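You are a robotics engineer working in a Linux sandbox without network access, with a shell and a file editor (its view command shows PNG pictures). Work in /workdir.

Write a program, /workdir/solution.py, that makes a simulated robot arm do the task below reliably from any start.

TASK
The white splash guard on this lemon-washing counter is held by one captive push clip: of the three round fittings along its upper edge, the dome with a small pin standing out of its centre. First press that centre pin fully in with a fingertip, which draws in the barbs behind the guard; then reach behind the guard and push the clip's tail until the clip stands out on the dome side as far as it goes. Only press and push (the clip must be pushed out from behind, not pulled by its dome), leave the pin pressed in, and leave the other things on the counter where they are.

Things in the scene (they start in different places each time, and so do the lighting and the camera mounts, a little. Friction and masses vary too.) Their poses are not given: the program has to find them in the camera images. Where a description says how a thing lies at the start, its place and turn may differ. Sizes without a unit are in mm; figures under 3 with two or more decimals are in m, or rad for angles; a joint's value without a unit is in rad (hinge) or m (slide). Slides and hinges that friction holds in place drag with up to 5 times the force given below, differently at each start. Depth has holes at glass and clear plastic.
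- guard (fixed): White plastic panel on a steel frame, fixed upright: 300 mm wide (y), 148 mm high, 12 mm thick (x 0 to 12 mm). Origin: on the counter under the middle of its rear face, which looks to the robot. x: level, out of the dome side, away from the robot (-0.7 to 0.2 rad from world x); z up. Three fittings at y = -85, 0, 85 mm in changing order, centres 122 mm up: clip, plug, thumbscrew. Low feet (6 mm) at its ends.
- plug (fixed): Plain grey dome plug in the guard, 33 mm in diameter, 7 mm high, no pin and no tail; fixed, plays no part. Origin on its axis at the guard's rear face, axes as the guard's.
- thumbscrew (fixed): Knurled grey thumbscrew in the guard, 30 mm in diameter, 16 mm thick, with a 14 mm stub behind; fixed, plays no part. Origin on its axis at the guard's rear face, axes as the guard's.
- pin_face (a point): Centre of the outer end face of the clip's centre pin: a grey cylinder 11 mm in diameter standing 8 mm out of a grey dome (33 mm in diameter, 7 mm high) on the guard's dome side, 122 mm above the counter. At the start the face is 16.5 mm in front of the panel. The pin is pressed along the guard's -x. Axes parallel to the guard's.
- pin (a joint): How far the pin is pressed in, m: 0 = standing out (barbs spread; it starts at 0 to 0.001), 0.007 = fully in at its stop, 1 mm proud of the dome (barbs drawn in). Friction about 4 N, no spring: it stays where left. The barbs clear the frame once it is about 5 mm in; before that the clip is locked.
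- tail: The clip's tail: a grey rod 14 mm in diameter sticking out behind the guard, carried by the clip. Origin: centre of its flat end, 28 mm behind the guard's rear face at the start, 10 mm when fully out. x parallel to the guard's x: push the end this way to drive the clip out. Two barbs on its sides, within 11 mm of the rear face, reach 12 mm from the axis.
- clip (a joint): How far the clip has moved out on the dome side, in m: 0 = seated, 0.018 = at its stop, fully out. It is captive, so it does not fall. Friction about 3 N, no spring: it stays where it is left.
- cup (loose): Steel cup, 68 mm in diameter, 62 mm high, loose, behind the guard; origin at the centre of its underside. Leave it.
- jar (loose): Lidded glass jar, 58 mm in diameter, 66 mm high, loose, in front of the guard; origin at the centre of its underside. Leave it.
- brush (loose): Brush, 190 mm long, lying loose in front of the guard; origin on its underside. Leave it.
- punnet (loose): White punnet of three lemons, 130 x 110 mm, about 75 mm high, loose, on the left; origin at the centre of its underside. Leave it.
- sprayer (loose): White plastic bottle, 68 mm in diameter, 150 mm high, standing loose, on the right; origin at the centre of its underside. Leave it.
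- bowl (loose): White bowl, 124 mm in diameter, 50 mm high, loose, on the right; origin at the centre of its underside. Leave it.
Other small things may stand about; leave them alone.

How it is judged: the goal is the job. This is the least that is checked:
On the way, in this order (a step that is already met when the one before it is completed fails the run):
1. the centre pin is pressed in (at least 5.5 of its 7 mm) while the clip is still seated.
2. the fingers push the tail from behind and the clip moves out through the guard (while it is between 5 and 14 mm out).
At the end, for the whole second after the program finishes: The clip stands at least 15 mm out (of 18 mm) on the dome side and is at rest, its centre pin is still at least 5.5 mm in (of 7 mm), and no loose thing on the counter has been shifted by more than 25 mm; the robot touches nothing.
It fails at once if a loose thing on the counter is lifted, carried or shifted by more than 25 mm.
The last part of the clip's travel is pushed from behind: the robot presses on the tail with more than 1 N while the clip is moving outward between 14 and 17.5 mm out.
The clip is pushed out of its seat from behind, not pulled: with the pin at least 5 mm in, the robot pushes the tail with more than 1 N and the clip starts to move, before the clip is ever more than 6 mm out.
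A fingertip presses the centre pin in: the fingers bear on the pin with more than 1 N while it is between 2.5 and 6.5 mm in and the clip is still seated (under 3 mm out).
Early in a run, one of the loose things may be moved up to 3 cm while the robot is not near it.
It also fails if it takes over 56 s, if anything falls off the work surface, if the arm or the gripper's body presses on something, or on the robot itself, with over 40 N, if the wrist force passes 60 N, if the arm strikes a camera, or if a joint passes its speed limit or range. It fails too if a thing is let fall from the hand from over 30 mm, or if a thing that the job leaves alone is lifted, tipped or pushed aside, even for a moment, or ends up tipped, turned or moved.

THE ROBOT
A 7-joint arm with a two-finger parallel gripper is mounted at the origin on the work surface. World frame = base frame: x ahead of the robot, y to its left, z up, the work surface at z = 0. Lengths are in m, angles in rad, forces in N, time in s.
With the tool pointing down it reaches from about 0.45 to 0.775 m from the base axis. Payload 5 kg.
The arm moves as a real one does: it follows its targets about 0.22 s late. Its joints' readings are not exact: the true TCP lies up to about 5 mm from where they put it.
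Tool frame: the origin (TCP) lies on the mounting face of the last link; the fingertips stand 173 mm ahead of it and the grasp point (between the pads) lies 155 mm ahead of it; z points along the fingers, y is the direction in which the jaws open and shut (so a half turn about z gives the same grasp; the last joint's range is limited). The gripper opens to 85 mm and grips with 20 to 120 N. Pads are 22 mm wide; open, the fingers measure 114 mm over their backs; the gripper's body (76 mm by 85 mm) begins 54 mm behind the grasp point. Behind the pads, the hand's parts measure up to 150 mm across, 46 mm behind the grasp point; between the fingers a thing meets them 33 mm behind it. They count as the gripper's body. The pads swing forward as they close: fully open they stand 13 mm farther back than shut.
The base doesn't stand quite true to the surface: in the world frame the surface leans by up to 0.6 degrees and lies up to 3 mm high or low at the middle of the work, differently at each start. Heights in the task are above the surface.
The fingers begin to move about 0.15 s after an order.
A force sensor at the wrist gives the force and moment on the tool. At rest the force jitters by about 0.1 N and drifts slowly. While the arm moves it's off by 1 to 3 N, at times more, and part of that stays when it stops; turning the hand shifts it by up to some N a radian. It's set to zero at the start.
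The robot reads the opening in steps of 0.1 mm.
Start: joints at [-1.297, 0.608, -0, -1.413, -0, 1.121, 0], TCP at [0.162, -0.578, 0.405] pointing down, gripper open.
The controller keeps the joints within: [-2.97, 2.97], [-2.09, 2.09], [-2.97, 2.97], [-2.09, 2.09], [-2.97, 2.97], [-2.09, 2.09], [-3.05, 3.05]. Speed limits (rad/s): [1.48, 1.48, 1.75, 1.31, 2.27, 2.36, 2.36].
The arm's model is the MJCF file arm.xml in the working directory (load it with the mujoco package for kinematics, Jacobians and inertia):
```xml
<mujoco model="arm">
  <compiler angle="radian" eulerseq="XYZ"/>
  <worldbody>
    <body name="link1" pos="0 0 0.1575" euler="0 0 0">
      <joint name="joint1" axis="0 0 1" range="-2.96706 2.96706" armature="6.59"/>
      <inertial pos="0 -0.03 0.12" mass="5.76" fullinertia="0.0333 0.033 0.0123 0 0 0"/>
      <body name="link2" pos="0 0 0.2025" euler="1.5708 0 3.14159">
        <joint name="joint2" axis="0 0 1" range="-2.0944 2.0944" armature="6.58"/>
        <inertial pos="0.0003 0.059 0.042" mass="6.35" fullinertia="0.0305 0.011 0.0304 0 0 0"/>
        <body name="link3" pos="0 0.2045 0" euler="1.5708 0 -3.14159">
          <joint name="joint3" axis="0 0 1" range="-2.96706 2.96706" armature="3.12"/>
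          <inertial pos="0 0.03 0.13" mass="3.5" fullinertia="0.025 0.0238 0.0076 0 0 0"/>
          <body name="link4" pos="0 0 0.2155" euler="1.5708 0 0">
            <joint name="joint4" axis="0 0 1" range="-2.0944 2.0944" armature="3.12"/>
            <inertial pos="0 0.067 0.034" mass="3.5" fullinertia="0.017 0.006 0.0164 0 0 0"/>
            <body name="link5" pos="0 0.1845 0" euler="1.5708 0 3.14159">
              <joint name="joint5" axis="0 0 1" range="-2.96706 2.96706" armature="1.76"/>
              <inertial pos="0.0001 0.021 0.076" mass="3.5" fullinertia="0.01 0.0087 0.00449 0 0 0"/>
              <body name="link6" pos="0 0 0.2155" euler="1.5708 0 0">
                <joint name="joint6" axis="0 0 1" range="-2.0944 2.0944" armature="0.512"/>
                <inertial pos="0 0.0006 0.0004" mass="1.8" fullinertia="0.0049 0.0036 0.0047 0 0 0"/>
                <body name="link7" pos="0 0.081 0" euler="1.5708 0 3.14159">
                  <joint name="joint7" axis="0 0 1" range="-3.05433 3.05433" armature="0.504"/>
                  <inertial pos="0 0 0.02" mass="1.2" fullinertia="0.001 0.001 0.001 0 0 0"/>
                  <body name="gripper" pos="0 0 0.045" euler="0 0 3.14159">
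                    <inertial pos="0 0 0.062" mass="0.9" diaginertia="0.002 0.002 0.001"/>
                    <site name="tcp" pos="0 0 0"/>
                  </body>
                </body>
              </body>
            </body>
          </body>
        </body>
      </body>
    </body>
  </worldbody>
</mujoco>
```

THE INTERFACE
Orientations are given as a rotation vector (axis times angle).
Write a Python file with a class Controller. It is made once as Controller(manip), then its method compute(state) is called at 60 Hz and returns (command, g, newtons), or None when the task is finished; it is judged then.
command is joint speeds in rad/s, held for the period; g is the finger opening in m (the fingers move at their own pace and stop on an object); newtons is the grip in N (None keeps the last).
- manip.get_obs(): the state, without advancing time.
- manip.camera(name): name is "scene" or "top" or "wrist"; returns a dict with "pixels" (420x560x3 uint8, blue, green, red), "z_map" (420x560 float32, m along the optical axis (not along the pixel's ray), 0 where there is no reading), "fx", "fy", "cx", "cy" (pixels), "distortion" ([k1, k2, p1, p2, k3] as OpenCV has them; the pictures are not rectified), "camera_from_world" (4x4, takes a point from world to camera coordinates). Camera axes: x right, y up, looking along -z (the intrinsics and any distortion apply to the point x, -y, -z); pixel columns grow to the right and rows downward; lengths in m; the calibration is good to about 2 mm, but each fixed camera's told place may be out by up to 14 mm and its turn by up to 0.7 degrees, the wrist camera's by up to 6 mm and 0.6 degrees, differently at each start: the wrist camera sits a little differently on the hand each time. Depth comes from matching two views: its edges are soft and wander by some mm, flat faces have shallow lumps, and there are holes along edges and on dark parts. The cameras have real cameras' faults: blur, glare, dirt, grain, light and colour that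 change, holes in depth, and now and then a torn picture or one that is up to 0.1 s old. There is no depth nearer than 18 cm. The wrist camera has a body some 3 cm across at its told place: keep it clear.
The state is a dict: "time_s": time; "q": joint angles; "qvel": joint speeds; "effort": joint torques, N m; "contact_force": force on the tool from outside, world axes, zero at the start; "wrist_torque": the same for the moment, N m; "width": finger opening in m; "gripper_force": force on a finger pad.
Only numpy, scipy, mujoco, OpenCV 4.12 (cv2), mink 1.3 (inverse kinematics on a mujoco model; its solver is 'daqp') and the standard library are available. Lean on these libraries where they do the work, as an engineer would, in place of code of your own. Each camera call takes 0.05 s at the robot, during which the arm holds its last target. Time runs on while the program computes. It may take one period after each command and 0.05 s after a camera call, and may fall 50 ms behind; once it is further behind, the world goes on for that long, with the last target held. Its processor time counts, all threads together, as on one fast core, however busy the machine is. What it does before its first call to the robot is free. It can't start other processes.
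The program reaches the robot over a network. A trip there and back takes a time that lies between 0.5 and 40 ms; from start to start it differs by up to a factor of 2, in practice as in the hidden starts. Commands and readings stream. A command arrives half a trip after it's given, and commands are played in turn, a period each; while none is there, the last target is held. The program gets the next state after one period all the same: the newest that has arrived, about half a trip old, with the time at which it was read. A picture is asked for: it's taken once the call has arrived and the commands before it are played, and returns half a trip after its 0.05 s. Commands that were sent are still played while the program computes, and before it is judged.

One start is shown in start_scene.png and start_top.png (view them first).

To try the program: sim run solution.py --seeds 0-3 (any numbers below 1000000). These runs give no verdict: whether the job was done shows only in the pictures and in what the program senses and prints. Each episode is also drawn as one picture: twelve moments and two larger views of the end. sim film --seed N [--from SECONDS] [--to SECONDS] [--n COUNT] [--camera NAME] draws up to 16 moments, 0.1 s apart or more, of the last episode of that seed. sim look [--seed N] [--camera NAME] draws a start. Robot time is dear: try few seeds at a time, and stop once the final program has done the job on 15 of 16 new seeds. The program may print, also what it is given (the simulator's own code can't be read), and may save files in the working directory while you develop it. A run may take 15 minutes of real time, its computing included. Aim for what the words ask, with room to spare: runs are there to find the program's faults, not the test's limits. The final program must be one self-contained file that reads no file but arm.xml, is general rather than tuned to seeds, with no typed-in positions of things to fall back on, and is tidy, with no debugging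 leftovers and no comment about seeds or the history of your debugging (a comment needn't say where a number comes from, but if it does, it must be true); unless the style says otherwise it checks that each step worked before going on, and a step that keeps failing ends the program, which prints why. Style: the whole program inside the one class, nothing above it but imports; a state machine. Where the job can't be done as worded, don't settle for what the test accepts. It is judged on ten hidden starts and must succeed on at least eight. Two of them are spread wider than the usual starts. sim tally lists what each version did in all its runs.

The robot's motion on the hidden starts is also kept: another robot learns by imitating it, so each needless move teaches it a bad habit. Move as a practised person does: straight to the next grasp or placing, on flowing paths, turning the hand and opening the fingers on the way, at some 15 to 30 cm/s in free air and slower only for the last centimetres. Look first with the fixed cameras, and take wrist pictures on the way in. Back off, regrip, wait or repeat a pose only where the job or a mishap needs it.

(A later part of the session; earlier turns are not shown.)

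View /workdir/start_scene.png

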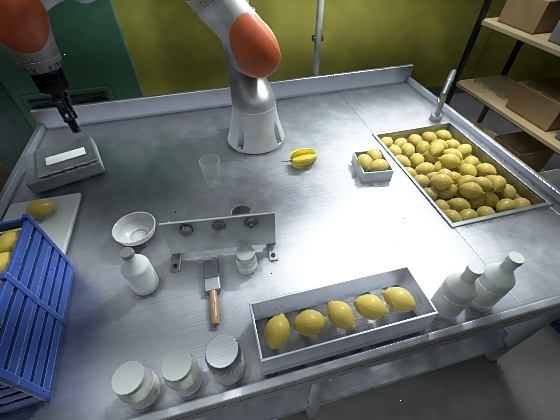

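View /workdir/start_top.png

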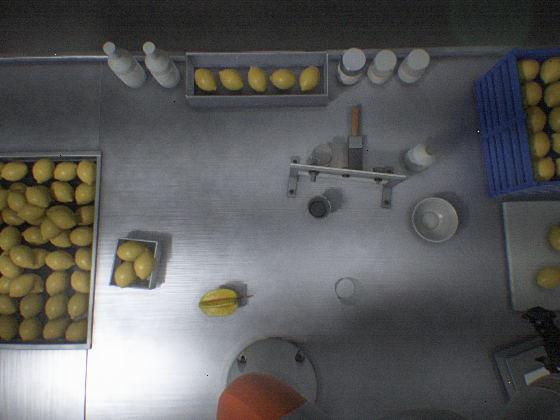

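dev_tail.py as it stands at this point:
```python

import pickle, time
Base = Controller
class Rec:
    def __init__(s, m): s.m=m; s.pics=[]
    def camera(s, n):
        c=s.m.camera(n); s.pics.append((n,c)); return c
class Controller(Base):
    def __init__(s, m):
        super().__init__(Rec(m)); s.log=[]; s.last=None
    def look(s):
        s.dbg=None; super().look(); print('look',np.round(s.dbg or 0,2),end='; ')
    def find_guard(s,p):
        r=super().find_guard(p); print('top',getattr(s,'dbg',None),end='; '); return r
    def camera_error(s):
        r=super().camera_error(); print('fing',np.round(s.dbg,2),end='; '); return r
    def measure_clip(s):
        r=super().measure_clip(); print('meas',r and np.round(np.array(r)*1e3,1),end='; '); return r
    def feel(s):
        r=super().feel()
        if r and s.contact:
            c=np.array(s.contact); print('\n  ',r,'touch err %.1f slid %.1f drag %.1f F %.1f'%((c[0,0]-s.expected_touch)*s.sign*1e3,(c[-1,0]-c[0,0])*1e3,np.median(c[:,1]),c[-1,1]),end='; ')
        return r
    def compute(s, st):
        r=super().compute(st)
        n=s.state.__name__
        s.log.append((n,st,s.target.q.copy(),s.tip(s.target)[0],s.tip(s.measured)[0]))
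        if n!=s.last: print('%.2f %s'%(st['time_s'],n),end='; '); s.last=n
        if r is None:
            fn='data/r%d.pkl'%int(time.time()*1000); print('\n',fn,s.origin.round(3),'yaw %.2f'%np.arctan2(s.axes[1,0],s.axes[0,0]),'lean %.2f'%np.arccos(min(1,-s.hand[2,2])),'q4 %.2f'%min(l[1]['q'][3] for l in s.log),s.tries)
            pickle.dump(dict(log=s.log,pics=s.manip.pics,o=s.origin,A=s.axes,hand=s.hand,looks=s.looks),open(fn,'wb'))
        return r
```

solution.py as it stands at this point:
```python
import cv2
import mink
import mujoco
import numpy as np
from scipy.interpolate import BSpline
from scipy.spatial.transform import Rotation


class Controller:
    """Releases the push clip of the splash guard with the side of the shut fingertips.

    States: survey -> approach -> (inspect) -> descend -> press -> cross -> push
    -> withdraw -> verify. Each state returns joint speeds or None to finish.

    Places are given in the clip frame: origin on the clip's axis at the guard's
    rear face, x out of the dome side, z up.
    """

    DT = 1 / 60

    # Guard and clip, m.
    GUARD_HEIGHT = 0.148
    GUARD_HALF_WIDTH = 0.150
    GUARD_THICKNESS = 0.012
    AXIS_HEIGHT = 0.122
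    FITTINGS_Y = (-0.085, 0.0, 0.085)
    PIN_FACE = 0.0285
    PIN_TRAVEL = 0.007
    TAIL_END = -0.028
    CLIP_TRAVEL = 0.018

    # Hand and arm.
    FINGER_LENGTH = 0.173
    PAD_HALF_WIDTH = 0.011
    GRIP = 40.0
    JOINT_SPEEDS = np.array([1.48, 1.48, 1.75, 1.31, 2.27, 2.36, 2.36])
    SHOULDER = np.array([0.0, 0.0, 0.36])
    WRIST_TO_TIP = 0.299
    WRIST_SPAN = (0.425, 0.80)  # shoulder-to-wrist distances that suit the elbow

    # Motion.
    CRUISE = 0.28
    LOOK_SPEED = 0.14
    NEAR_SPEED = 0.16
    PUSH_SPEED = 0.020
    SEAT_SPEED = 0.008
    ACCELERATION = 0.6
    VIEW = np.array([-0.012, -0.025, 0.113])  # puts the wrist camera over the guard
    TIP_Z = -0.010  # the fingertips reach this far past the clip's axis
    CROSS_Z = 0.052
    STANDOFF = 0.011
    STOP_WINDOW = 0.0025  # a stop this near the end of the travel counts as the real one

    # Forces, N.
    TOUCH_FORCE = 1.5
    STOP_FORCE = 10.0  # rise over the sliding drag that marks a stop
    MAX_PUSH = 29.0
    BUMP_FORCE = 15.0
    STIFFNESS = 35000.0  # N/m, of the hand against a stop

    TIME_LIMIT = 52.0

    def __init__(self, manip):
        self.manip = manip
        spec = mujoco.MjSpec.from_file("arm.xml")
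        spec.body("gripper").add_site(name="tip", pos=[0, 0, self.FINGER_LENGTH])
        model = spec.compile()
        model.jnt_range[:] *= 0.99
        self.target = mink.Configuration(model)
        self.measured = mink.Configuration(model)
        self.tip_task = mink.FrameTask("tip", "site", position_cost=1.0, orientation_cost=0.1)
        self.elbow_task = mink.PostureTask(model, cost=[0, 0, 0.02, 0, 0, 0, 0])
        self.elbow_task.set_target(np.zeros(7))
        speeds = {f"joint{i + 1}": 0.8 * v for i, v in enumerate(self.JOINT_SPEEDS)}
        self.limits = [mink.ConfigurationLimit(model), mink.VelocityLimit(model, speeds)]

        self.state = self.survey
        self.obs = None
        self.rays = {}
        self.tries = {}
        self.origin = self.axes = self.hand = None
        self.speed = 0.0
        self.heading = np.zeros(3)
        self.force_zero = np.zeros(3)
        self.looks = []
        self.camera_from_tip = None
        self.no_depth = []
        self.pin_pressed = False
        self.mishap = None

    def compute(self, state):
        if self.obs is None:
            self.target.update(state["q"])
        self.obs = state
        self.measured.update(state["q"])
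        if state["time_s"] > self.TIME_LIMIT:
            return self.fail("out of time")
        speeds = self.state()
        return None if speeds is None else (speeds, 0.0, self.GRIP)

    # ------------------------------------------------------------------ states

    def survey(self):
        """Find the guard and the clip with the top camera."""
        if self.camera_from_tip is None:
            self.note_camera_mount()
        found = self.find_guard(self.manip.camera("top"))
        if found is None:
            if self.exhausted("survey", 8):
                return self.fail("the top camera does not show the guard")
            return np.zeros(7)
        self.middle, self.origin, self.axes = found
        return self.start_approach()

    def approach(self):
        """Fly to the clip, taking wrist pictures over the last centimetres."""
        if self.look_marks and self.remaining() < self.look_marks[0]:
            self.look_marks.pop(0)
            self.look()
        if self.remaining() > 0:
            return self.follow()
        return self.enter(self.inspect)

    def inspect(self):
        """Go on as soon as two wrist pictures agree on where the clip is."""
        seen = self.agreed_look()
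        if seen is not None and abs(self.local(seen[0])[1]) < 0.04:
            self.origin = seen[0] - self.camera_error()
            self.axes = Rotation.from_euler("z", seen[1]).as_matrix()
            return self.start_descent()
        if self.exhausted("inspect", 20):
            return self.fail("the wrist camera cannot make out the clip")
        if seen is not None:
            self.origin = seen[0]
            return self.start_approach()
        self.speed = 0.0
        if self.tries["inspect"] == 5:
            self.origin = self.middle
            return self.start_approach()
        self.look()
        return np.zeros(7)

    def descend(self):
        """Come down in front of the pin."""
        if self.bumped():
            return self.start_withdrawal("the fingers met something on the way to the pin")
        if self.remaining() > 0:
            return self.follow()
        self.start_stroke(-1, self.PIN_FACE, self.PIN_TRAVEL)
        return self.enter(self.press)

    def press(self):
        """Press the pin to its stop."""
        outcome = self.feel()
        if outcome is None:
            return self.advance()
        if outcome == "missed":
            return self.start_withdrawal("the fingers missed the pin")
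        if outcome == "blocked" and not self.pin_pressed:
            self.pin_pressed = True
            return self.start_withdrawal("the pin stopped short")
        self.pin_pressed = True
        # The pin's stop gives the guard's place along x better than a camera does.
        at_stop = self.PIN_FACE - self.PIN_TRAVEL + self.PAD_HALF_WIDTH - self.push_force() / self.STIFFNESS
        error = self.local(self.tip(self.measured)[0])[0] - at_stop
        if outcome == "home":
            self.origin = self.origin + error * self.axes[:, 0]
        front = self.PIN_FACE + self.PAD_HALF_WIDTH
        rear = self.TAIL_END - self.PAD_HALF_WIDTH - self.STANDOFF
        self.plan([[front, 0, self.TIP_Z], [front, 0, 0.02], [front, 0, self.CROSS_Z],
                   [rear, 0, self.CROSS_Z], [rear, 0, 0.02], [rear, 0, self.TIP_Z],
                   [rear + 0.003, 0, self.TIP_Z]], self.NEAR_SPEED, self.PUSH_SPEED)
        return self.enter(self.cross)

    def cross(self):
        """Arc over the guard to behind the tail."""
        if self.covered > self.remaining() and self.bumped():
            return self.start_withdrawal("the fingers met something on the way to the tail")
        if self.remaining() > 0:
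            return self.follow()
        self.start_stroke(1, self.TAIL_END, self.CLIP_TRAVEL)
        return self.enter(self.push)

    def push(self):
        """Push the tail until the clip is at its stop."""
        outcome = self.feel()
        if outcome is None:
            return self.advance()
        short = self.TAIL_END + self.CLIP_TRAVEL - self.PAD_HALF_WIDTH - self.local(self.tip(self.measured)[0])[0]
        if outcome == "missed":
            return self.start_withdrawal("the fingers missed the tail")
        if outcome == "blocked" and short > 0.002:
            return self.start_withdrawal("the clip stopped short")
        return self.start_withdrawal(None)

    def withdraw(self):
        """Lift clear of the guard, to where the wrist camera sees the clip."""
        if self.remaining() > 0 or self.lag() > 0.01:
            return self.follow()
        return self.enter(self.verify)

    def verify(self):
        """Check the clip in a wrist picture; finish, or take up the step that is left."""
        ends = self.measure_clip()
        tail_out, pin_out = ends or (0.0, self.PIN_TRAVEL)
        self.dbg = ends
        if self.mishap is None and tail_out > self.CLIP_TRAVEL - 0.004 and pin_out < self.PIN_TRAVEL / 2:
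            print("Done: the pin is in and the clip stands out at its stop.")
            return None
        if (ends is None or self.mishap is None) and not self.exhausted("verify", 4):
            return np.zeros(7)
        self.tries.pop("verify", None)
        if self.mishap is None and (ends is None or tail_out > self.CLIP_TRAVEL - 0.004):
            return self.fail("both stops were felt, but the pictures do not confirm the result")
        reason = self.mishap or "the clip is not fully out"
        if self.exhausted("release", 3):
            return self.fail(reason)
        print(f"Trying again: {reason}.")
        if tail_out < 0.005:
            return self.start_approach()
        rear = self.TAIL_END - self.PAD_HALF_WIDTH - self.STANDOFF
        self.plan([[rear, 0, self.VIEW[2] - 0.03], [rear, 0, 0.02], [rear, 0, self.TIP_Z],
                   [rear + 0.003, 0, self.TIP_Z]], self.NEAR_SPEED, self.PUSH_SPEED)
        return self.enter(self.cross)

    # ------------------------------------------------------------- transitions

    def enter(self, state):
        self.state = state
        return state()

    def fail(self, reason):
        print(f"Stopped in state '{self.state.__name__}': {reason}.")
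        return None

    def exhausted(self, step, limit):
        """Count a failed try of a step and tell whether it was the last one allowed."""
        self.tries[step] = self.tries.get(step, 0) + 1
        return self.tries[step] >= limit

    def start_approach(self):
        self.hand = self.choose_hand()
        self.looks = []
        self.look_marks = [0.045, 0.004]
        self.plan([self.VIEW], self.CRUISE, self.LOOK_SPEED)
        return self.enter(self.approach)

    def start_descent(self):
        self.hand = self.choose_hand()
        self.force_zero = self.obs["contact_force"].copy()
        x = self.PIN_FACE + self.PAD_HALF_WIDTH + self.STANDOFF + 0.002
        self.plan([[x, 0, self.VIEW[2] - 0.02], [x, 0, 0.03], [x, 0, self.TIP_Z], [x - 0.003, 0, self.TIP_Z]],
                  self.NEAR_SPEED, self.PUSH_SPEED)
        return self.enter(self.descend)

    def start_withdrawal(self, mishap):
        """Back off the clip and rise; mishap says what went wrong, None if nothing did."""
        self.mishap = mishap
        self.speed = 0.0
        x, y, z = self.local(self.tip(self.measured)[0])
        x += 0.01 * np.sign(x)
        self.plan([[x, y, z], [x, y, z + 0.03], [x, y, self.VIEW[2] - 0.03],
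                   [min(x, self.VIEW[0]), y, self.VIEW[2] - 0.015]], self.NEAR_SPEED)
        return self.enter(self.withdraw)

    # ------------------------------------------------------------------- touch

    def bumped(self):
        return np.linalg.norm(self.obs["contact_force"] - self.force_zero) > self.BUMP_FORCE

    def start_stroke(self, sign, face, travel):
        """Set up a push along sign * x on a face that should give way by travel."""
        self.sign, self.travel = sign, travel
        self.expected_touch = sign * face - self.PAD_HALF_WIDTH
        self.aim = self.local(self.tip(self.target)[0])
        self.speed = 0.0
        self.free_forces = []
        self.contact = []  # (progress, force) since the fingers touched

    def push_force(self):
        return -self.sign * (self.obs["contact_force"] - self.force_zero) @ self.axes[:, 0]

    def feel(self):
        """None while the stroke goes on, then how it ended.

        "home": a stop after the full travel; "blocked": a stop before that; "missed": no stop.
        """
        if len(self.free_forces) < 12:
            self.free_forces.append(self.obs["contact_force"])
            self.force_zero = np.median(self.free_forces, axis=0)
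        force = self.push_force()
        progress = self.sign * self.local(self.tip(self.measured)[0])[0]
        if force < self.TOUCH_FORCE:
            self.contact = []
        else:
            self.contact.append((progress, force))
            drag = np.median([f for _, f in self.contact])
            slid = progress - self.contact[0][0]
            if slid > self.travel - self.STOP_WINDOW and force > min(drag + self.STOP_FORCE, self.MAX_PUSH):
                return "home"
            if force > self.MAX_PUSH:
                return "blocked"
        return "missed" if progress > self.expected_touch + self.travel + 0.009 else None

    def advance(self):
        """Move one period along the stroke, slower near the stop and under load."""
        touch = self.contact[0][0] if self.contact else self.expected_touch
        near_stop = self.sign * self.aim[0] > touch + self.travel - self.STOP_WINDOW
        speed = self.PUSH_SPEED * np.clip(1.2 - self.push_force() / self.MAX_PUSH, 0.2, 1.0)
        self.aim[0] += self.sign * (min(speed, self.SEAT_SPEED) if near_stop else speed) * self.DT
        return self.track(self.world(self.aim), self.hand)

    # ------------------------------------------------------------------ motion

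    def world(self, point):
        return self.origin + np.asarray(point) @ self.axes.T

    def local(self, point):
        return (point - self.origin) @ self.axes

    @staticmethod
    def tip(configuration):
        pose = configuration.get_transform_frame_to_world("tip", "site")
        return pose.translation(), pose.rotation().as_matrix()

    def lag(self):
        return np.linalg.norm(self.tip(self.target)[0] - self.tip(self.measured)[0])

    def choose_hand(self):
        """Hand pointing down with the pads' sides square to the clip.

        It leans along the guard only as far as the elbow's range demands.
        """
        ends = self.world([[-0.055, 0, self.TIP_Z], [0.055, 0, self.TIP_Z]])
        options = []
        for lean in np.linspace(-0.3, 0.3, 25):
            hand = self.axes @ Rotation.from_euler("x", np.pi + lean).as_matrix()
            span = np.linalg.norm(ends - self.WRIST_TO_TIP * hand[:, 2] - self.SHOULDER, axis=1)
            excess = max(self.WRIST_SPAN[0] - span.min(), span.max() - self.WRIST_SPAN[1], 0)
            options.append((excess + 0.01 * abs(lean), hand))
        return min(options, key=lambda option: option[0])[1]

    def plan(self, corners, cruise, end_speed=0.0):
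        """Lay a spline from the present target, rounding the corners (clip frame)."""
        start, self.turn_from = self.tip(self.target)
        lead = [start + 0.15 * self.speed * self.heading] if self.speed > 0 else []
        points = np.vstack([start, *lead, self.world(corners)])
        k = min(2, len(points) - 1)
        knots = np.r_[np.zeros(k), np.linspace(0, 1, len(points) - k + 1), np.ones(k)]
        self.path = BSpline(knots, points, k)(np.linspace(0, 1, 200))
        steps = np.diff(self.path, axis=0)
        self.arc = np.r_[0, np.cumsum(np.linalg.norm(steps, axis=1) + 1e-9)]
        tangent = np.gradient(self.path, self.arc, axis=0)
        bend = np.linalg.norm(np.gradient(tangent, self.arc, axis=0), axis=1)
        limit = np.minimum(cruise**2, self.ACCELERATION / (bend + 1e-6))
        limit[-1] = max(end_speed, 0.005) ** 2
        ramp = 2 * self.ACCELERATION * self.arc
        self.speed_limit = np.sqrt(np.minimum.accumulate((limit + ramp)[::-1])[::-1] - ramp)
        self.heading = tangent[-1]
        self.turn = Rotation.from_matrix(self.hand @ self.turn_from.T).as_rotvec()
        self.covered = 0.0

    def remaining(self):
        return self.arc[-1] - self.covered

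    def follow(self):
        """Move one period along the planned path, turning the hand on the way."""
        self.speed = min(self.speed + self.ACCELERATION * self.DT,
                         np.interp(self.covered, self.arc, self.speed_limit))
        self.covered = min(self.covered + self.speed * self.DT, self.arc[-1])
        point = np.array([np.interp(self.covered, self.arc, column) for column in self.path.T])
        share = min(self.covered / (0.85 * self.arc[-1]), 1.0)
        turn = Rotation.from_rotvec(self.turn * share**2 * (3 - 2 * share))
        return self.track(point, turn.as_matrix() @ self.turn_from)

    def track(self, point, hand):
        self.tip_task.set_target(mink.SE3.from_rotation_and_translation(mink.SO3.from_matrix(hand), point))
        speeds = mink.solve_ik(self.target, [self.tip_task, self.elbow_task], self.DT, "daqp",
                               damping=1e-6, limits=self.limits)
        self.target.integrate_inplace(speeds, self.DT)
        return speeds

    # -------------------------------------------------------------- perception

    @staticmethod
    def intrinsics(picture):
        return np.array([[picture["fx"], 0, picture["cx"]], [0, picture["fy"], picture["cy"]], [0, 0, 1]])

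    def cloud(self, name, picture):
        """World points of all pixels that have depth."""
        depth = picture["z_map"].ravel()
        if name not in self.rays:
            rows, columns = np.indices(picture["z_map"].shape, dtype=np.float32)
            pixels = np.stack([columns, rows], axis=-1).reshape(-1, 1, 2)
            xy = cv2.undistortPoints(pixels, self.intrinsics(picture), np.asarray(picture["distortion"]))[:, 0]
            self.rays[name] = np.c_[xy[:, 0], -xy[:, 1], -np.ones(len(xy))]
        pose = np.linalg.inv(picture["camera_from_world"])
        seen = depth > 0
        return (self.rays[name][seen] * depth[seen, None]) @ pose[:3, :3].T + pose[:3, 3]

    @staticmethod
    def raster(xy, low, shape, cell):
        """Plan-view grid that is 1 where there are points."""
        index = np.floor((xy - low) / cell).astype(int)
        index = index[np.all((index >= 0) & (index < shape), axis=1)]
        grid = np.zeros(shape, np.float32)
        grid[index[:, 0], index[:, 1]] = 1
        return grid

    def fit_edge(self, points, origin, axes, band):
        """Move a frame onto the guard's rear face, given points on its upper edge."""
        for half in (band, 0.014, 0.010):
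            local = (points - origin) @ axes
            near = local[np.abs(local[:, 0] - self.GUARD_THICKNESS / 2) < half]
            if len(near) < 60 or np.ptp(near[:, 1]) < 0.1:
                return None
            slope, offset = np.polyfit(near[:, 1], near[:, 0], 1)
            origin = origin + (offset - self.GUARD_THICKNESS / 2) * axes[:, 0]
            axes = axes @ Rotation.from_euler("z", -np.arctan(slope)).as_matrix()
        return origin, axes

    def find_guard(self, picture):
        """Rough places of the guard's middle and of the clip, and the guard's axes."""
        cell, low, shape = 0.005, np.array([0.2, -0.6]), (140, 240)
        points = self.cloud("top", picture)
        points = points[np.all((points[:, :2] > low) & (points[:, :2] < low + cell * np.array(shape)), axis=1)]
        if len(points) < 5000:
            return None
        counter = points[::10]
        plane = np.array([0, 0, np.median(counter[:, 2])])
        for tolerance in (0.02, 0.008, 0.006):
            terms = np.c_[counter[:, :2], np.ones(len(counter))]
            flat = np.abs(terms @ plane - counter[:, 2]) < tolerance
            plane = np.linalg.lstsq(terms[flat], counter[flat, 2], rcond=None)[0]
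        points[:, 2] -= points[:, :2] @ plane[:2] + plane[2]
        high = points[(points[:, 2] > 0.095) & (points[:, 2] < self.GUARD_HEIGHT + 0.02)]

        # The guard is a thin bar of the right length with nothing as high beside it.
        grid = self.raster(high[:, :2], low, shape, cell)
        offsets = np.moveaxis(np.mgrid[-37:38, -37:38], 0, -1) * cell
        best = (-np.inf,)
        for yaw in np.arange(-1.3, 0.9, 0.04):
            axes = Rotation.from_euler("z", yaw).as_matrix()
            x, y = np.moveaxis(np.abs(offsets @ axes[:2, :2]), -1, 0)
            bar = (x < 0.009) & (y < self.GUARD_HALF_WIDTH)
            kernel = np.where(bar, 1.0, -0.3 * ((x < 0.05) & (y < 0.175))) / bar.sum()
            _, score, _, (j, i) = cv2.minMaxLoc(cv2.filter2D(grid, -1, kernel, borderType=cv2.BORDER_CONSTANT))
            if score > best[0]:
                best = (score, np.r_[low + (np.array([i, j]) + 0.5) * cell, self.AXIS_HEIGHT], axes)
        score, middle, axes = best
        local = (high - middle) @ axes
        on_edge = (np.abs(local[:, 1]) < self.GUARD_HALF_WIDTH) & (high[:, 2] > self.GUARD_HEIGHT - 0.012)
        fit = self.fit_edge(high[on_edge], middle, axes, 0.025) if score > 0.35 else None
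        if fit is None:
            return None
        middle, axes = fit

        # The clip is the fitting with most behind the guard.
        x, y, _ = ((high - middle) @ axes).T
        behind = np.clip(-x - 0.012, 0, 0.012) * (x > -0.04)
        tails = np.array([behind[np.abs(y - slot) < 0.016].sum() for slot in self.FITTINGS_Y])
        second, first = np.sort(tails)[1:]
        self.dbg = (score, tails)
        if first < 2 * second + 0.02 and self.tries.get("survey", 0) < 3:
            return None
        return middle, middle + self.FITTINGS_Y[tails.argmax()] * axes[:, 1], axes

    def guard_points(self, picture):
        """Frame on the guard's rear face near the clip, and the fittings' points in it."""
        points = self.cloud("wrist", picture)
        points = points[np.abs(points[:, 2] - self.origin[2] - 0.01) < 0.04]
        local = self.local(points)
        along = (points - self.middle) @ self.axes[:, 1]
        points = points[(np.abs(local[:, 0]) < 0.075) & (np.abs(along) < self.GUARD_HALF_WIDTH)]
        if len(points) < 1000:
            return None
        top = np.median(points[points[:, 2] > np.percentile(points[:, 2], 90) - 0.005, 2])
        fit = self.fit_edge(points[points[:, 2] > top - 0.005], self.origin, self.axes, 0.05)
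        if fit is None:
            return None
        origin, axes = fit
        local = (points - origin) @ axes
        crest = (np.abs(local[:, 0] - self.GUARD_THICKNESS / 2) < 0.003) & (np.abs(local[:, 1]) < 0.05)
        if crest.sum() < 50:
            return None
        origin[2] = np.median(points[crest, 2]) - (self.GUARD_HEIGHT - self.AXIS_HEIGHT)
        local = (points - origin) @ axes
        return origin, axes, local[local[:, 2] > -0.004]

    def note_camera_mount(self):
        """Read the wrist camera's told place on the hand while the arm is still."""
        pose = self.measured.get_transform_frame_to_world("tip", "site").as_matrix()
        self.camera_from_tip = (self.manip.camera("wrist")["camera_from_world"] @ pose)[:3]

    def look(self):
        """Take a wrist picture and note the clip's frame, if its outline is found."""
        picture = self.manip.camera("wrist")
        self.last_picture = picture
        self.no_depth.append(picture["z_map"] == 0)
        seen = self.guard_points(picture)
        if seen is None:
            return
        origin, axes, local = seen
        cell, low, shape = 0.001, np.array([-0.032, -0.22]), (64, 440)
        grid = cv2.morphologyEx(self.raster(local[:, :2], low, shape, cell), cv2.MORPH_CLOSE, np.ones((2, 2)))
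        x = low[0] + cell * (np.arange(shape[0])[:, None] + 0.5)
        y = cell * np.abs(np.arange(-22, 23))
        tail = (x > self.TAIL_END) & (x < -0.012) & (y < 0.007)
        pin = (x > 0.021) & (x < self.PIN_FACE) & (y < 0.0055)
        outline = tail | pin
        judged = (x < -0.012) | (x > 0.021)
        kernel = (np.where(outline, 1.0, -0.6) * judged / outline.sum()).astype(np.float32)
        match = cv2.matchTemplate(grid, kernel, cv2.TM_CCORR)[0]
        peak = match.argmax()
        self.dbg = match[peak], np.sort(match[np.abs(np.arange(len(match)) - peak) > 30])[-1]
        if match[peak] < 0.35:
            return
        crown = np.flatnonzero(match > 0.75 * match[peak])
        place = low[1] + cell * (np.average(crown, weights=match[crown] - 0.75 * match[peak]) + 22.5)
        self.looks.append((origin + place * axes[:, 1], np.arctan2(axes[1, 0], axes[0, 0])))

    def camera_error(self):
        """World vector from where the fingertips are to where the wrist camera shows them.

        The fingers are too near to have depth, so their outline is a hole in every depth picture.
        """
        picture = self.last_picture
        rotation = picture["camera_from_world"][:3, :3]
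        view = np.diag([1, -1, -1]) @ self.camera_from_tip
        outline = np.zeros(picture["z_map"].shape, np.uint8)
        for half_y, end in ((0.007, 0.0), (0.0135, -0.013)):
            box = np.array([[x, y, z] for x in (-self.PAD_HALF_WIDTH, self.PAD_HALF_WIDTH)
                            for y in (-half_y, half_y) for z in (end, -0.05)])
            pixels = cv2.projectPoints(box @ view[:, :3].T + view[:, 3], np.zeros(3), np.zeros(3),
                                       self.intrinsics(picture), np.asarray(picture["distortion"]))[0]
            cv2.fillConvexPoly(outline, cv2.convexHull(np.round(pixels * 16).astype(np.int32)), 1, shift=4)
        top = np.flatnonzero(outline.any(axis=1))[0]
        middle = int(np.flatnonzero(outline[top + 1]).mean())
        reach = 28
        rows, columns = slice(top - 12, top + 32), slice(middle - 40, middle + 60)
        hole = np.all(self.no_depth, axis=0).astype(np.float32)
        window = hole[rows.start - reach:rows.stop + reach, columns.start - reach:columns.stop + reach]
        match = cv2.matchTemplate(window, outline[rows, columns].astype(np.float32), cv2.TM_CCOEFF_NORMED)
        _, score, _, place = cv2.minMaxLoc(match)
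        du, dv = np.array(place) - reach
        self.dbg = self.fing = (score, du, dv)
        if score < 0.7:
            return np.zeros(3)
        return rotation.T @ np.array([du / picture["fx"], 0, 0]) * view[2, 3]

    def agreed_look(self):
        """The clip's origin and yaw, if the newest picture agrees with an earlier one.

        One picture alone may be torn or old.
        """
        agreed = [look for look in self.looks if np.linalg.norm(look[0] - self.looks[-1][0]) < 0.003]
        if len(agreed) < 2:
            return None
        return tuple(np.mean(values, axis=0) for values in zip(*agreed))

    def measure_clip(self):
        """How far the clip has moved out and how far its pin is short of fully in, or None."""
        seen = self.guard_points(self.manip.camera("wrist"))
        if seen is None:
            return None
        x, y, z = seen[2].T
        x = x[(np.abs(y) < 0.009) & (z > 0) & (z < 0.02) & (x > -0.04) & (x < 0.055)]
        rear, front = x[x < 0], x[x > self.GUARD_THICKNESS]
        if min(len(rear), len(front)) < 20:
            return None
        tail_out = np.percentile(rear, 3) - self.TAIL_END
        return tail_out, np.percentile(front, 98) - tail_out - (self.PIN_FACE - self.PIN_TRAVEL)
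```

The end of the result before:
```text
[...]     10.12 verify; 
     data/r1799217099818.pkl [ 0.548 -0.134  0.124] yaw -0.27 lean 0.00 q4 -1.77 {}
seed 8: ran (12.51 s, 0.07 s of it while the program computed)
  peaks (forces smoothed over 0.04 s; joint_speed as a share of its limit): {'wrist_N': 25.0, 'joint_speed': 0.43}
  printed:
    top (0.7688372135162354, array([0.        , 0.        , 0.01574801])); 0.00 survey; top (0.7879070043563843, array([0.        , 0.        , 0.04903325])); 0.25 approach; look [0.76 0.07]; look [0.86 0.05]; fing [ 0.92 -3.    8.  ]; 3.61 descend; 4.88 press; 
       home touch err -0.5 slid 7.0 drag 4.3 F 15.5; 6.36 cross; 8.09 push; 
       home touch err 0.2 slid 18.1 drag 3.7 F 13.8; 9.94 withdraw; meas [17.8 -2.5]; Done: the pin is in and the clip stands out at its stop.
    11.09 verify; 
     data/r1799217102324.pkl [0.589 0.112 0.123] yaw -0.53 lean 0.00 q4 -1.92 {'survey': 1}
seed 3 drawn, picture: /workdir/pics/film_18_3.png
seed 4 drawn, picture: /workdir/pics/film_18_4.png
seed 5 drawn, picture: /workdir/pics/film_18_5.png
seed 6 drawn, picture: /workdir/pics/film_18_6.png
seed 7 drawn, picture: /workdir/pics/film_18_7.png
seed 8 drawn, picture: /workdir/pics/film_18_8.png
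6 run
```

```bash
cd /workdir; python - <<'E'
import re
s=open('solution.py').read()
s=re.sub(r' *self\.dbg = .*\n','',s)
def rep(a,b):
    global s
    assert s.count(a)==1,a
    s=s.replace(a,b)
rep("2 * second + 0.02","2 * second + 0.01")
rep("self.travel + 0.009","self.travel + 0.011")
rep('''        tail_out = np.percentile(rear, 3) - self.TAIL_END
        return tail_out, np.percentile(front, 98) - tail_out - (self.PIN_FACE - self.PIN_TRAVEL)
''','''        tail_out = np.percentile(rear, 3) - self.TAIL_END
        pin_face = np.percentile(front, 98) + 0.0025  # depth rounds off the pin's end
        return tail_out, pin_face - tail_out - (self.PIN_FACE - self.PIN_TRAVEL)
''')
rep('''        limit = np.minimum(cruise**2, self.ACCELERATION / (bend + 1e-6))
        limit[-1] = max(end_speed, 0.005) ** 2
''','''        limit = np.minimum(cruise**2, self.ACCELERATION / (bend + 1e-6))
        limit[-1] = end_speed**2
        limit = np.maximum(limit, 0.005**2)
''')
rep('''        picture = self.last_picture
        rotation = picture["camera_from_world"][:3, :3]
''','''        picture = self.last_picture
''')
rep('''        _, score, _, place = cv2.minMaxLoc(match)
        du, dv = np.array(place) - reach
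        if score < 0.7:
            return np.zeros(3)
        return rotation.T @ np.array([du / picture["fx"], 0, 0]) * view[2, 3]
''','''        _, score, _, (column, _) = cv2.minMaxLoc(match)
        if score < 0.7:
            return np.zeros(3)
        return picture["camera_from_world"][0, :3] * (column - reach) / picture["fx"] * view[2, 3]
''')
rep('"""World vector from where the fingertips are to where the wrist camera shows them.','"""Sideways offset (world) from where the fingertips are to where the wrist camera shows them.')
rep('''        # The pin's stop gives the guard's place along x better than a camera does.
        at_stop = self.PIN_FACE - self.PIN_TRAVEL + self.PAD_HALF_WIDTH - self.push_force() / self.STIFFNESS
        error = self.local(self.tip(self.measured)[0])[0] - at_stop
        if outcome == "home":
            self.origin = self.origin + error * self.axes[:, 0]
        front = self.PIN_FACE + self.PAD_HALF_WIDTH
        rear = self.TAIL_END - self.PAD_HALF_WIDTH - self.STANDOFF
        self.plan([[front, 0, self.TIP_Z], [front, 0, 0.02], [front, 0, self.CROSS_Z],
                   [rear, 0, self.CROSS_Z], [rear, 0, 0.02], [rear, 0, self.TIP_Z],
                   [rear + 0.003, 0, self.TIP_Z]], self.NEAR_SPEED, self.PUSH_SPEED)
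        return self.enter(self.cross)
''','''        if outcome == "home":
            # The pin's stop gives the guard's place along x better than a camera does.
            at_stop = self.PIN_FACE - self.PIN_TRAVEL + self.PAD_HALF_WIDTH - self.push_force() / self.STIFFNESS
            self.origin = self.origin + (self.fingertip()[0] - at_stop) * self.axes[:, 0]
        x = self.fingertip()[0] + self.PIN_TRAVEL
        return self.start_crossing([[x, 0, self.TIP_Z], [x, 0, 0.02], [x, 0, self.CROSS_Z]])
''')
rep('''        rear = self.TAIL_END - self.PAD_HALF_WIDTH - self.STANDOFF
        self.plan([[rear, 0, self.VIEW[2] - 0.03], [rear, 0, 0.02], [rear, 0, self.TIP_Z],
                   [rear + 0.003, 0, self.TIP_Z]], self.NEAR_SPEED, self.PUSH_SPEED)
        return self.enter(self.cross)
''','''        return self.start_crossing([])
''')
rep('''    def start_withdrawal''','''    def start_crossing(self, lift):
        """Head for behind the tail, by way of the corners in lift."""
        x = self.TAIL_END - self.PAD_HALF_WIDTH - self.STANDOFF
        self.plan([*lift, [x, 0, self.CROSS_Z], [x, 0, 0.02], [x, 0, self.TIP_Z], [x + 0.003, 0, self.TIP_Z]],
                  self.NEAR_SPEED, self.PUSH_SPEED)
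        return self.enter(self.cross)

    def start_withdrawal''')
s=s.replace("self.local(self.tip(self.measured)[0])","self.fingertip()")
rep('''    def lag(self):''','''    def fingertip(self):
        """Where the fingertips are now, in the clip frame."""
        return self.local(self.tip(self.measured)[0])

    def lag(self):''')
rep('''        if outcome == "blocked" and not self.pin_pressed:
            self.pin_pressed = True
            return self.start_withdrawal("the pin stopped short")
        self.pin_pressed = True
''','''        # A pin that was pressed before has less than its full travel left.
        first_press, self.pin_pressed = not self.pin_pressed, True
        if outcome == "blocked" and first_press:
            return self.start_withdrawal("the pin stopped short")
''')
rep('''survey -> approach -> (inspect) -> descend -> press -> cross -> push
    -> withdraw -> verify. Each state returns joint speeds or None to finish.''','''survey -> approach -> inspect -> descend -> press -> cross -> push
    -> withdraw -> verify. Each state returns joint speeds or None to finish. A step that
    goes wrong leads to withdraw, and verify then takes up what is left.''')
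rep('''        if self.tries["inspect"] == 5:
''','''        if self.tries["inspect"] == 5:  # the clip may be out of view: look from the guard's middle
''')
open('solution.py','w').write(s)
s=open('dev_tail.py').read()
a=s.index("    def look(s)");b=s.index("    def camera_error")
s=s[:a]+s[b:]
s=s.replace("np.round(s.dbg,2)","np.round(r@s.axes*1e3,1),[np.round(s.local(l[0])*1e3,1) for l in s.looks]")
open('dev_tail.py','w').write(s)
E
cat > kin.py <<'E'
import numpy as np,itertools
from solution import Controller
from scipy.spatial.transform import Rotation as R
q0=np.array([-1.297,0.608,0,-1.413,0,1.121,0])
for (gx,gy),yaw,slot in itertools.product([(.45,-.08),(.48,0.05),(.49,-.06),(.68,-.28)],(-.9,-.3,.4),(-.085,.085)):
    C=Controller(None);C.target.update(q0);C.axes=R.from_euler('z',yaw).as_matrix();C.origin=np.array([gx,gy,.122])+slot*C.axes[:,1];C.hand=C.choose_hand()
    vm=0;out=[]
    for pts,sp in(([C.VIEW],.28),([[.052,0,.09],[.052,0,.03],[.05,0,-.01]],.16),([[.04,0,.05],[-.05,0,.05],[-.05,0,.02],[-.05,0,-.01]],.16),([[-.039,0,-.01]],.02)):
        C.plan(pts,sp);e=0
        while C.remaining()>0:
            vm=max(vm,np.max(abs(C.follow())/C.JOINT_SPEEDS))
        p,H=C.tip(C.target);out.append('%.1fmm %.1fdeg'%(np.linalg.norm(C.local(p)-pts[-1])*1e3,np.degrees(R.from_matrix(H@C.hand.T).magnitude())));C.speed=0
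    print(gx,gy,yaw,slot,'r %.3f lean %.2f v %.2f'%(np.hypot(*C.origin[:2]),np.arccos(min(1,-C.hand[2,2])),vm),out)
E
python kin.py
cat solution.py dev_tail.py > f1.py; cat >> f1.py <<'E'
D=Controller
class Controller(D):
    WRIST_SPAN=(0.56,0.8); n=0
    def find_guard(s,p):
        m,o,A=super().find_guard(p); y=(o-m)@A[:,1]
        return m,m+(-.085 if y>-.04 else .085)*A[:,1],A
E
cat solution.py dev_tail.py > f2.py; cat >> f2.py <<'E'
D=Controller
class Controller(D):
    n=0;k=0
    def camera_error(s):
        s.n+=1
        return super().camera_error()+(0.019*s.axes[:,1] if s.n==1 else 0)
    def feel(s):
        r=super().feel()
        if s.sign>0 and s.k==0 and s.contact and s.contact[-1][0]-s.contact[0][0]>.006: s.k=1; return 'blocked'
        return r
E
cat solution.py dev_tail.py > f3.py; cat >> f3.py <<'E'
D=Controller
class Controller(D):
    k=0
    def feel(s):
        r=super().feel()
        if s.sign<0 and s.k==0 and s.contact: s.k=1; s.pin_pressed=True; return 'blocked'
        return r
E
sim run f1.py --seeds 4; sim run f2.py --seeds 7; sim run f3.py --seeds 6
```

```text
0.45 -0.08 -0.9 -0.085 r 0.406 lean 0.30 v 0.54 ['0.0mm 0.0deg', '0.0mm 0.0deg', '0.0mm 0.0deg', '0.0mm 0.0deg']
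0.45 -0.08 -0.9 0.085 r 0.517 lean 0.00 v 0.44 ['0.0mm 0.0deg', '0.0mm 0.0deg', '0.0mm 0.0deg', '0.0mm 0.0deg']
0.45 -0.08 -0.3 -0.085 r 0.454 lean 0.30 v 0.39 ['0.0mm 0.0deg', '0.0mm 0.0deg', '0.0mm 0.0deg', '0.0mm 0.0deg']
0.45 -0.08 -0.3 0.085 r 0.475 lean 0.00 v 0.47 ['0.0mm 0.0deg', '0.0mm 0.0deg', '0.0mm 0.0deg', '0.0mm 0.0deg']
0.45 -0.08 0.4 -0.085 r 0.508 lean 0.00 v 0.48 ['0.0mm 0.0deg', '0.0mm 0.0deg', '0.0mm 0.0deg', '0.0mm 0.0deg']
0.45 -0.08 0.4 0.085 r 0.417 lean 0.30 v 0.43 ['0.0mm 0.0deg', '0.0mm 0.0deg', '0.0mm 0.0deg', '0.0mm 0.0deg']
0.48 0.05 -0.9 -0.085 r 0.413 lean 0.17 v 0.53 ['0.0mm 0.0deg', '0.0mm 0.0deg', '0.0mm 0.0deg', '0.0mm 0.0deg']
0.48 0.05 -0.9 0.085 r 0.556 lean 0.00 v 0.47 ['0.0mm 0.0deg', '0.0mm 0.0deg', '0.0mm 0.0deg', '0.0mm 0.0deg']
0.48 0.05 -0.3 -0.085 r 0.456 lean 0.23 v 0.53 ['0.0mm 0.0deg', '0.0mm 0.0deg', '0.0mm 0.0deg', '0.0mm 0.0deg']
0.48 0.05 -0.3 0.085 r 0.522 lean 0.00 v 0.49 ['0.0mm 0.0deg', '0.0mm 0.0deg', '0.0mm 0.0deg', '0.0mm 0.0deg']
0.48 0.05 0.4 -0.085 r 0.514 lean 0.00 v 0.41 ['0.0mm 0.0deg', '0.0mm 0.0deg', '0.0mm 0.0deg', '0.0mm 0.0deg']
0.48 0.05 0.4 0.085 r 0.465 lean 0.20 v 0.49 ['0.0mm 0.0deg', '0.0mm 0.0deg', '0.0mm 0.0deg', '0.0mm 0.0deg']
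0.49 -0.06 -0.9 -0.085 r 0.438 lean 0.15 v 0.48 ['0.0mm 0.0deg', '0.0mm 0.0deg', '0.0mm 0.0deg', '0.0mm 0.0deg']
0.49 -0.06 -0.9 0.085 r 0.557 lean 0.00 v 0.42 ['0.0mm 0.0deg', '0.0mm 0.0deg', '0.0mm 0.0deg', '0.0mm 0.0deg']
0.49 -0.06 -0.3 -0.085 r 0.486 lean 0.00 v 0.41 ['0.0mm 0.0deg', '0.0mm 0.0deg', '0.0mm 0.0deg', '0.0mm 0.0deg']
0.49 -0.06 -0.3 0.085 r 0.516 lean 0.00 v 0.45 ['0.0mm 0.0deg', '0.0mm 0.0deg', '0.0mm 0.0deg', '0.0mm 0.0deg']
0.49 -0.06 0.4 -0.085 r 0.541 lean 0.00 v 0.42 ['0.0mm 0.0deg', '0.0mm 0.0deg', '0.0mm 0.0deg', '0.0mm 0.0deg']
0.49 -0.06 0.4 0.085 r 0.457 lean 0.13 v 0.45 ['0.0mm 0.0deg', '0.0mm 0.0deg', '0.0mm 0.0deg', '0.0mm 0.0deg']
0.68 -0.28 -0.9 -0.085 r 0.698 lean 0.00 v 0.52 ['0.0mm 0.0deg', '0.0mm 0.0deg', '0.0mm 0.0deg', '0.0mm 0.0deg']
0.68 -0.28 -0.9 0.085 r 0.780 lean 0.20 v 0.73 ['0.0mm 0.0deg', '0.0mm 0.0deg', '0.0mm 0.0deg', '0.0mm 0.0deg']
0.68 -0.28 -0.3 -0.085 r 0.748 lean 0.07 v 0.72 ['0.0mm 0.0deg', '0.0mm 0.0deg', '0.0mm 0.0deg', '0.0mm 0.0deg']
0.68 -0.28 -0.3 0.085 r 0.733 lean 0.00 v 0.68 ['0.0mm 0.0deg', '0.0mm 0.0deg', '0.0mm 0.0deg', '0.0mm 0.0deg']
0.68 -0.28 0.4 -0.085 r 0.798 lean 0.17 v 0.80 ['0.0mm 0.0deg', '0.0mm 0.0deg', '0.0mm 0.0deg', '0.0mm 0.0deg']
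0.68 -0.28 0.4 0.085 r 0.678 lean 0.00 v 0.44 ['0.0mm 0.0deg', '0.0mm 0.0deg', '0.0mm 0.0deg', '0.0mm 0.0deg']
seed 4: ran (12.9 s, 0.14 s of it while the program computed)
  peaks (forces smoothed over 0.04 s; joint_speed as a share of its limit): {'wrist_N': 29.37, 'joint_speed': 0.36}
  printed:
    0.00 approach; fing [0. 0. 0.] [array([2.4, 0.8, 0.6]), array([3. , 0.6, 0.6])]; 3.90 descend; 5.20 press; 
       home touch err -1.8 slid 6.9 drag 4.0 F 14.4; 6.72 cross; 8.45 push; 
       home touch err 0.1 slid 18.2 drag 6.8 F 17.4; 10.35 withdraw; meas [17.3  1.1]; Done: the pin is in and the clip stands out at its stop.
    11.50 verify; 
     data/r1799217215238.pkl [0.514 0.09  0.119] yaw 0.33 lean 0.30 q4 -1.83 {'inspect': 1}
seed 4 drawn, picture: /workdir/pics/film_19_4.png
1 run
seed 7: ran (16.72 s, 0.07 s of it while the program computed)
  peaks (forces smoothed over 0.04 s; joint_speed as a share of its limit): {'wrist_N': 42.67, 'joint_speed': 0.38}
  printed:
    0.00 approach; fing [0.  0.9 0. ] [array([3.3, 2.7, 2.1]), array([4.5, 2.9, 2.6])]; 2.68 descend; 3.93 press; 
       blocked touch err -9.6 slid 1.4 drag 13.1 F 30.4; 5.88 withdraw; meas [ 19.5 -20.7]; Trying again: the pin stopped short.
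    7.23 cross; 8.31 push; 9.82 withdraw; meas [ 22.3 -22.7]; Trying again: the clip stopped short.
    11.01 cross; 12.04 push; 
       home touch err 5.9 slid 17.1 drag 7.3 F 17.7; 14.16 withdraw; meas [ 21.4 -21.8]; Done: the pin is in and the clip stands out at its stop.
    15.31 verify; 
     data/r1799217244868.pkl [ 0.542 -0.152  0.124] yaw -0.27 lean 0.00 q4 -1.77 {'release': 2}
seed 7 drawn, picture: /workdir/pics/film_20_7.png
1 run
seed 6: ran (19.27 s, 0.13 s of it while the program computed)
  peaks (forces smoothed over 0.04 s; joint_speed as a share of its limit): {'wrist_N': 54.78, 'joint_speed': 0.47}
  printed:
    0.00 approach; fing [ 0.  -3.6 -0. ] [array([9. , 4.7, 7.5]), array([9.6, 5.8, 7.3])]; 3.55 descend; 4.83 press; 5.63 cross; 7.42 push; 
       blocked touch err -0.1 slid 1.3 drag 12.3 F 29.3; 8.22 withdraw; meas [2.2 3.3]; Trying again: the clip stopped short.
    9.40 approach; fing [ 0.  -3.6 -0. ] [array([ 0.4, -3. , -0.6]), array([ 0.5, -3.3, -0.3])]; 10.11 descend; 11.38 press; 
       home touch err -2.8 slid 5.4 drag 5.5 F 15.6; 12.84 cross; 14.57 push; 
       home touch err 0.2 slid 18.3 drag 12.0 F 23.0; 16.69 withdraw; meas [17.6  0.8]; Done: the pin is in and the clip stands out at its stop.
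    17.86 verify; 
     data/r1799217276907.pkl [0.535 0.149 0.129] yaw -0.22 lean 0.00 q4 -2.01 {'release': 1}
seed 6 drawn, picture: /workdir/pics/film_21_6.png
1 run
```

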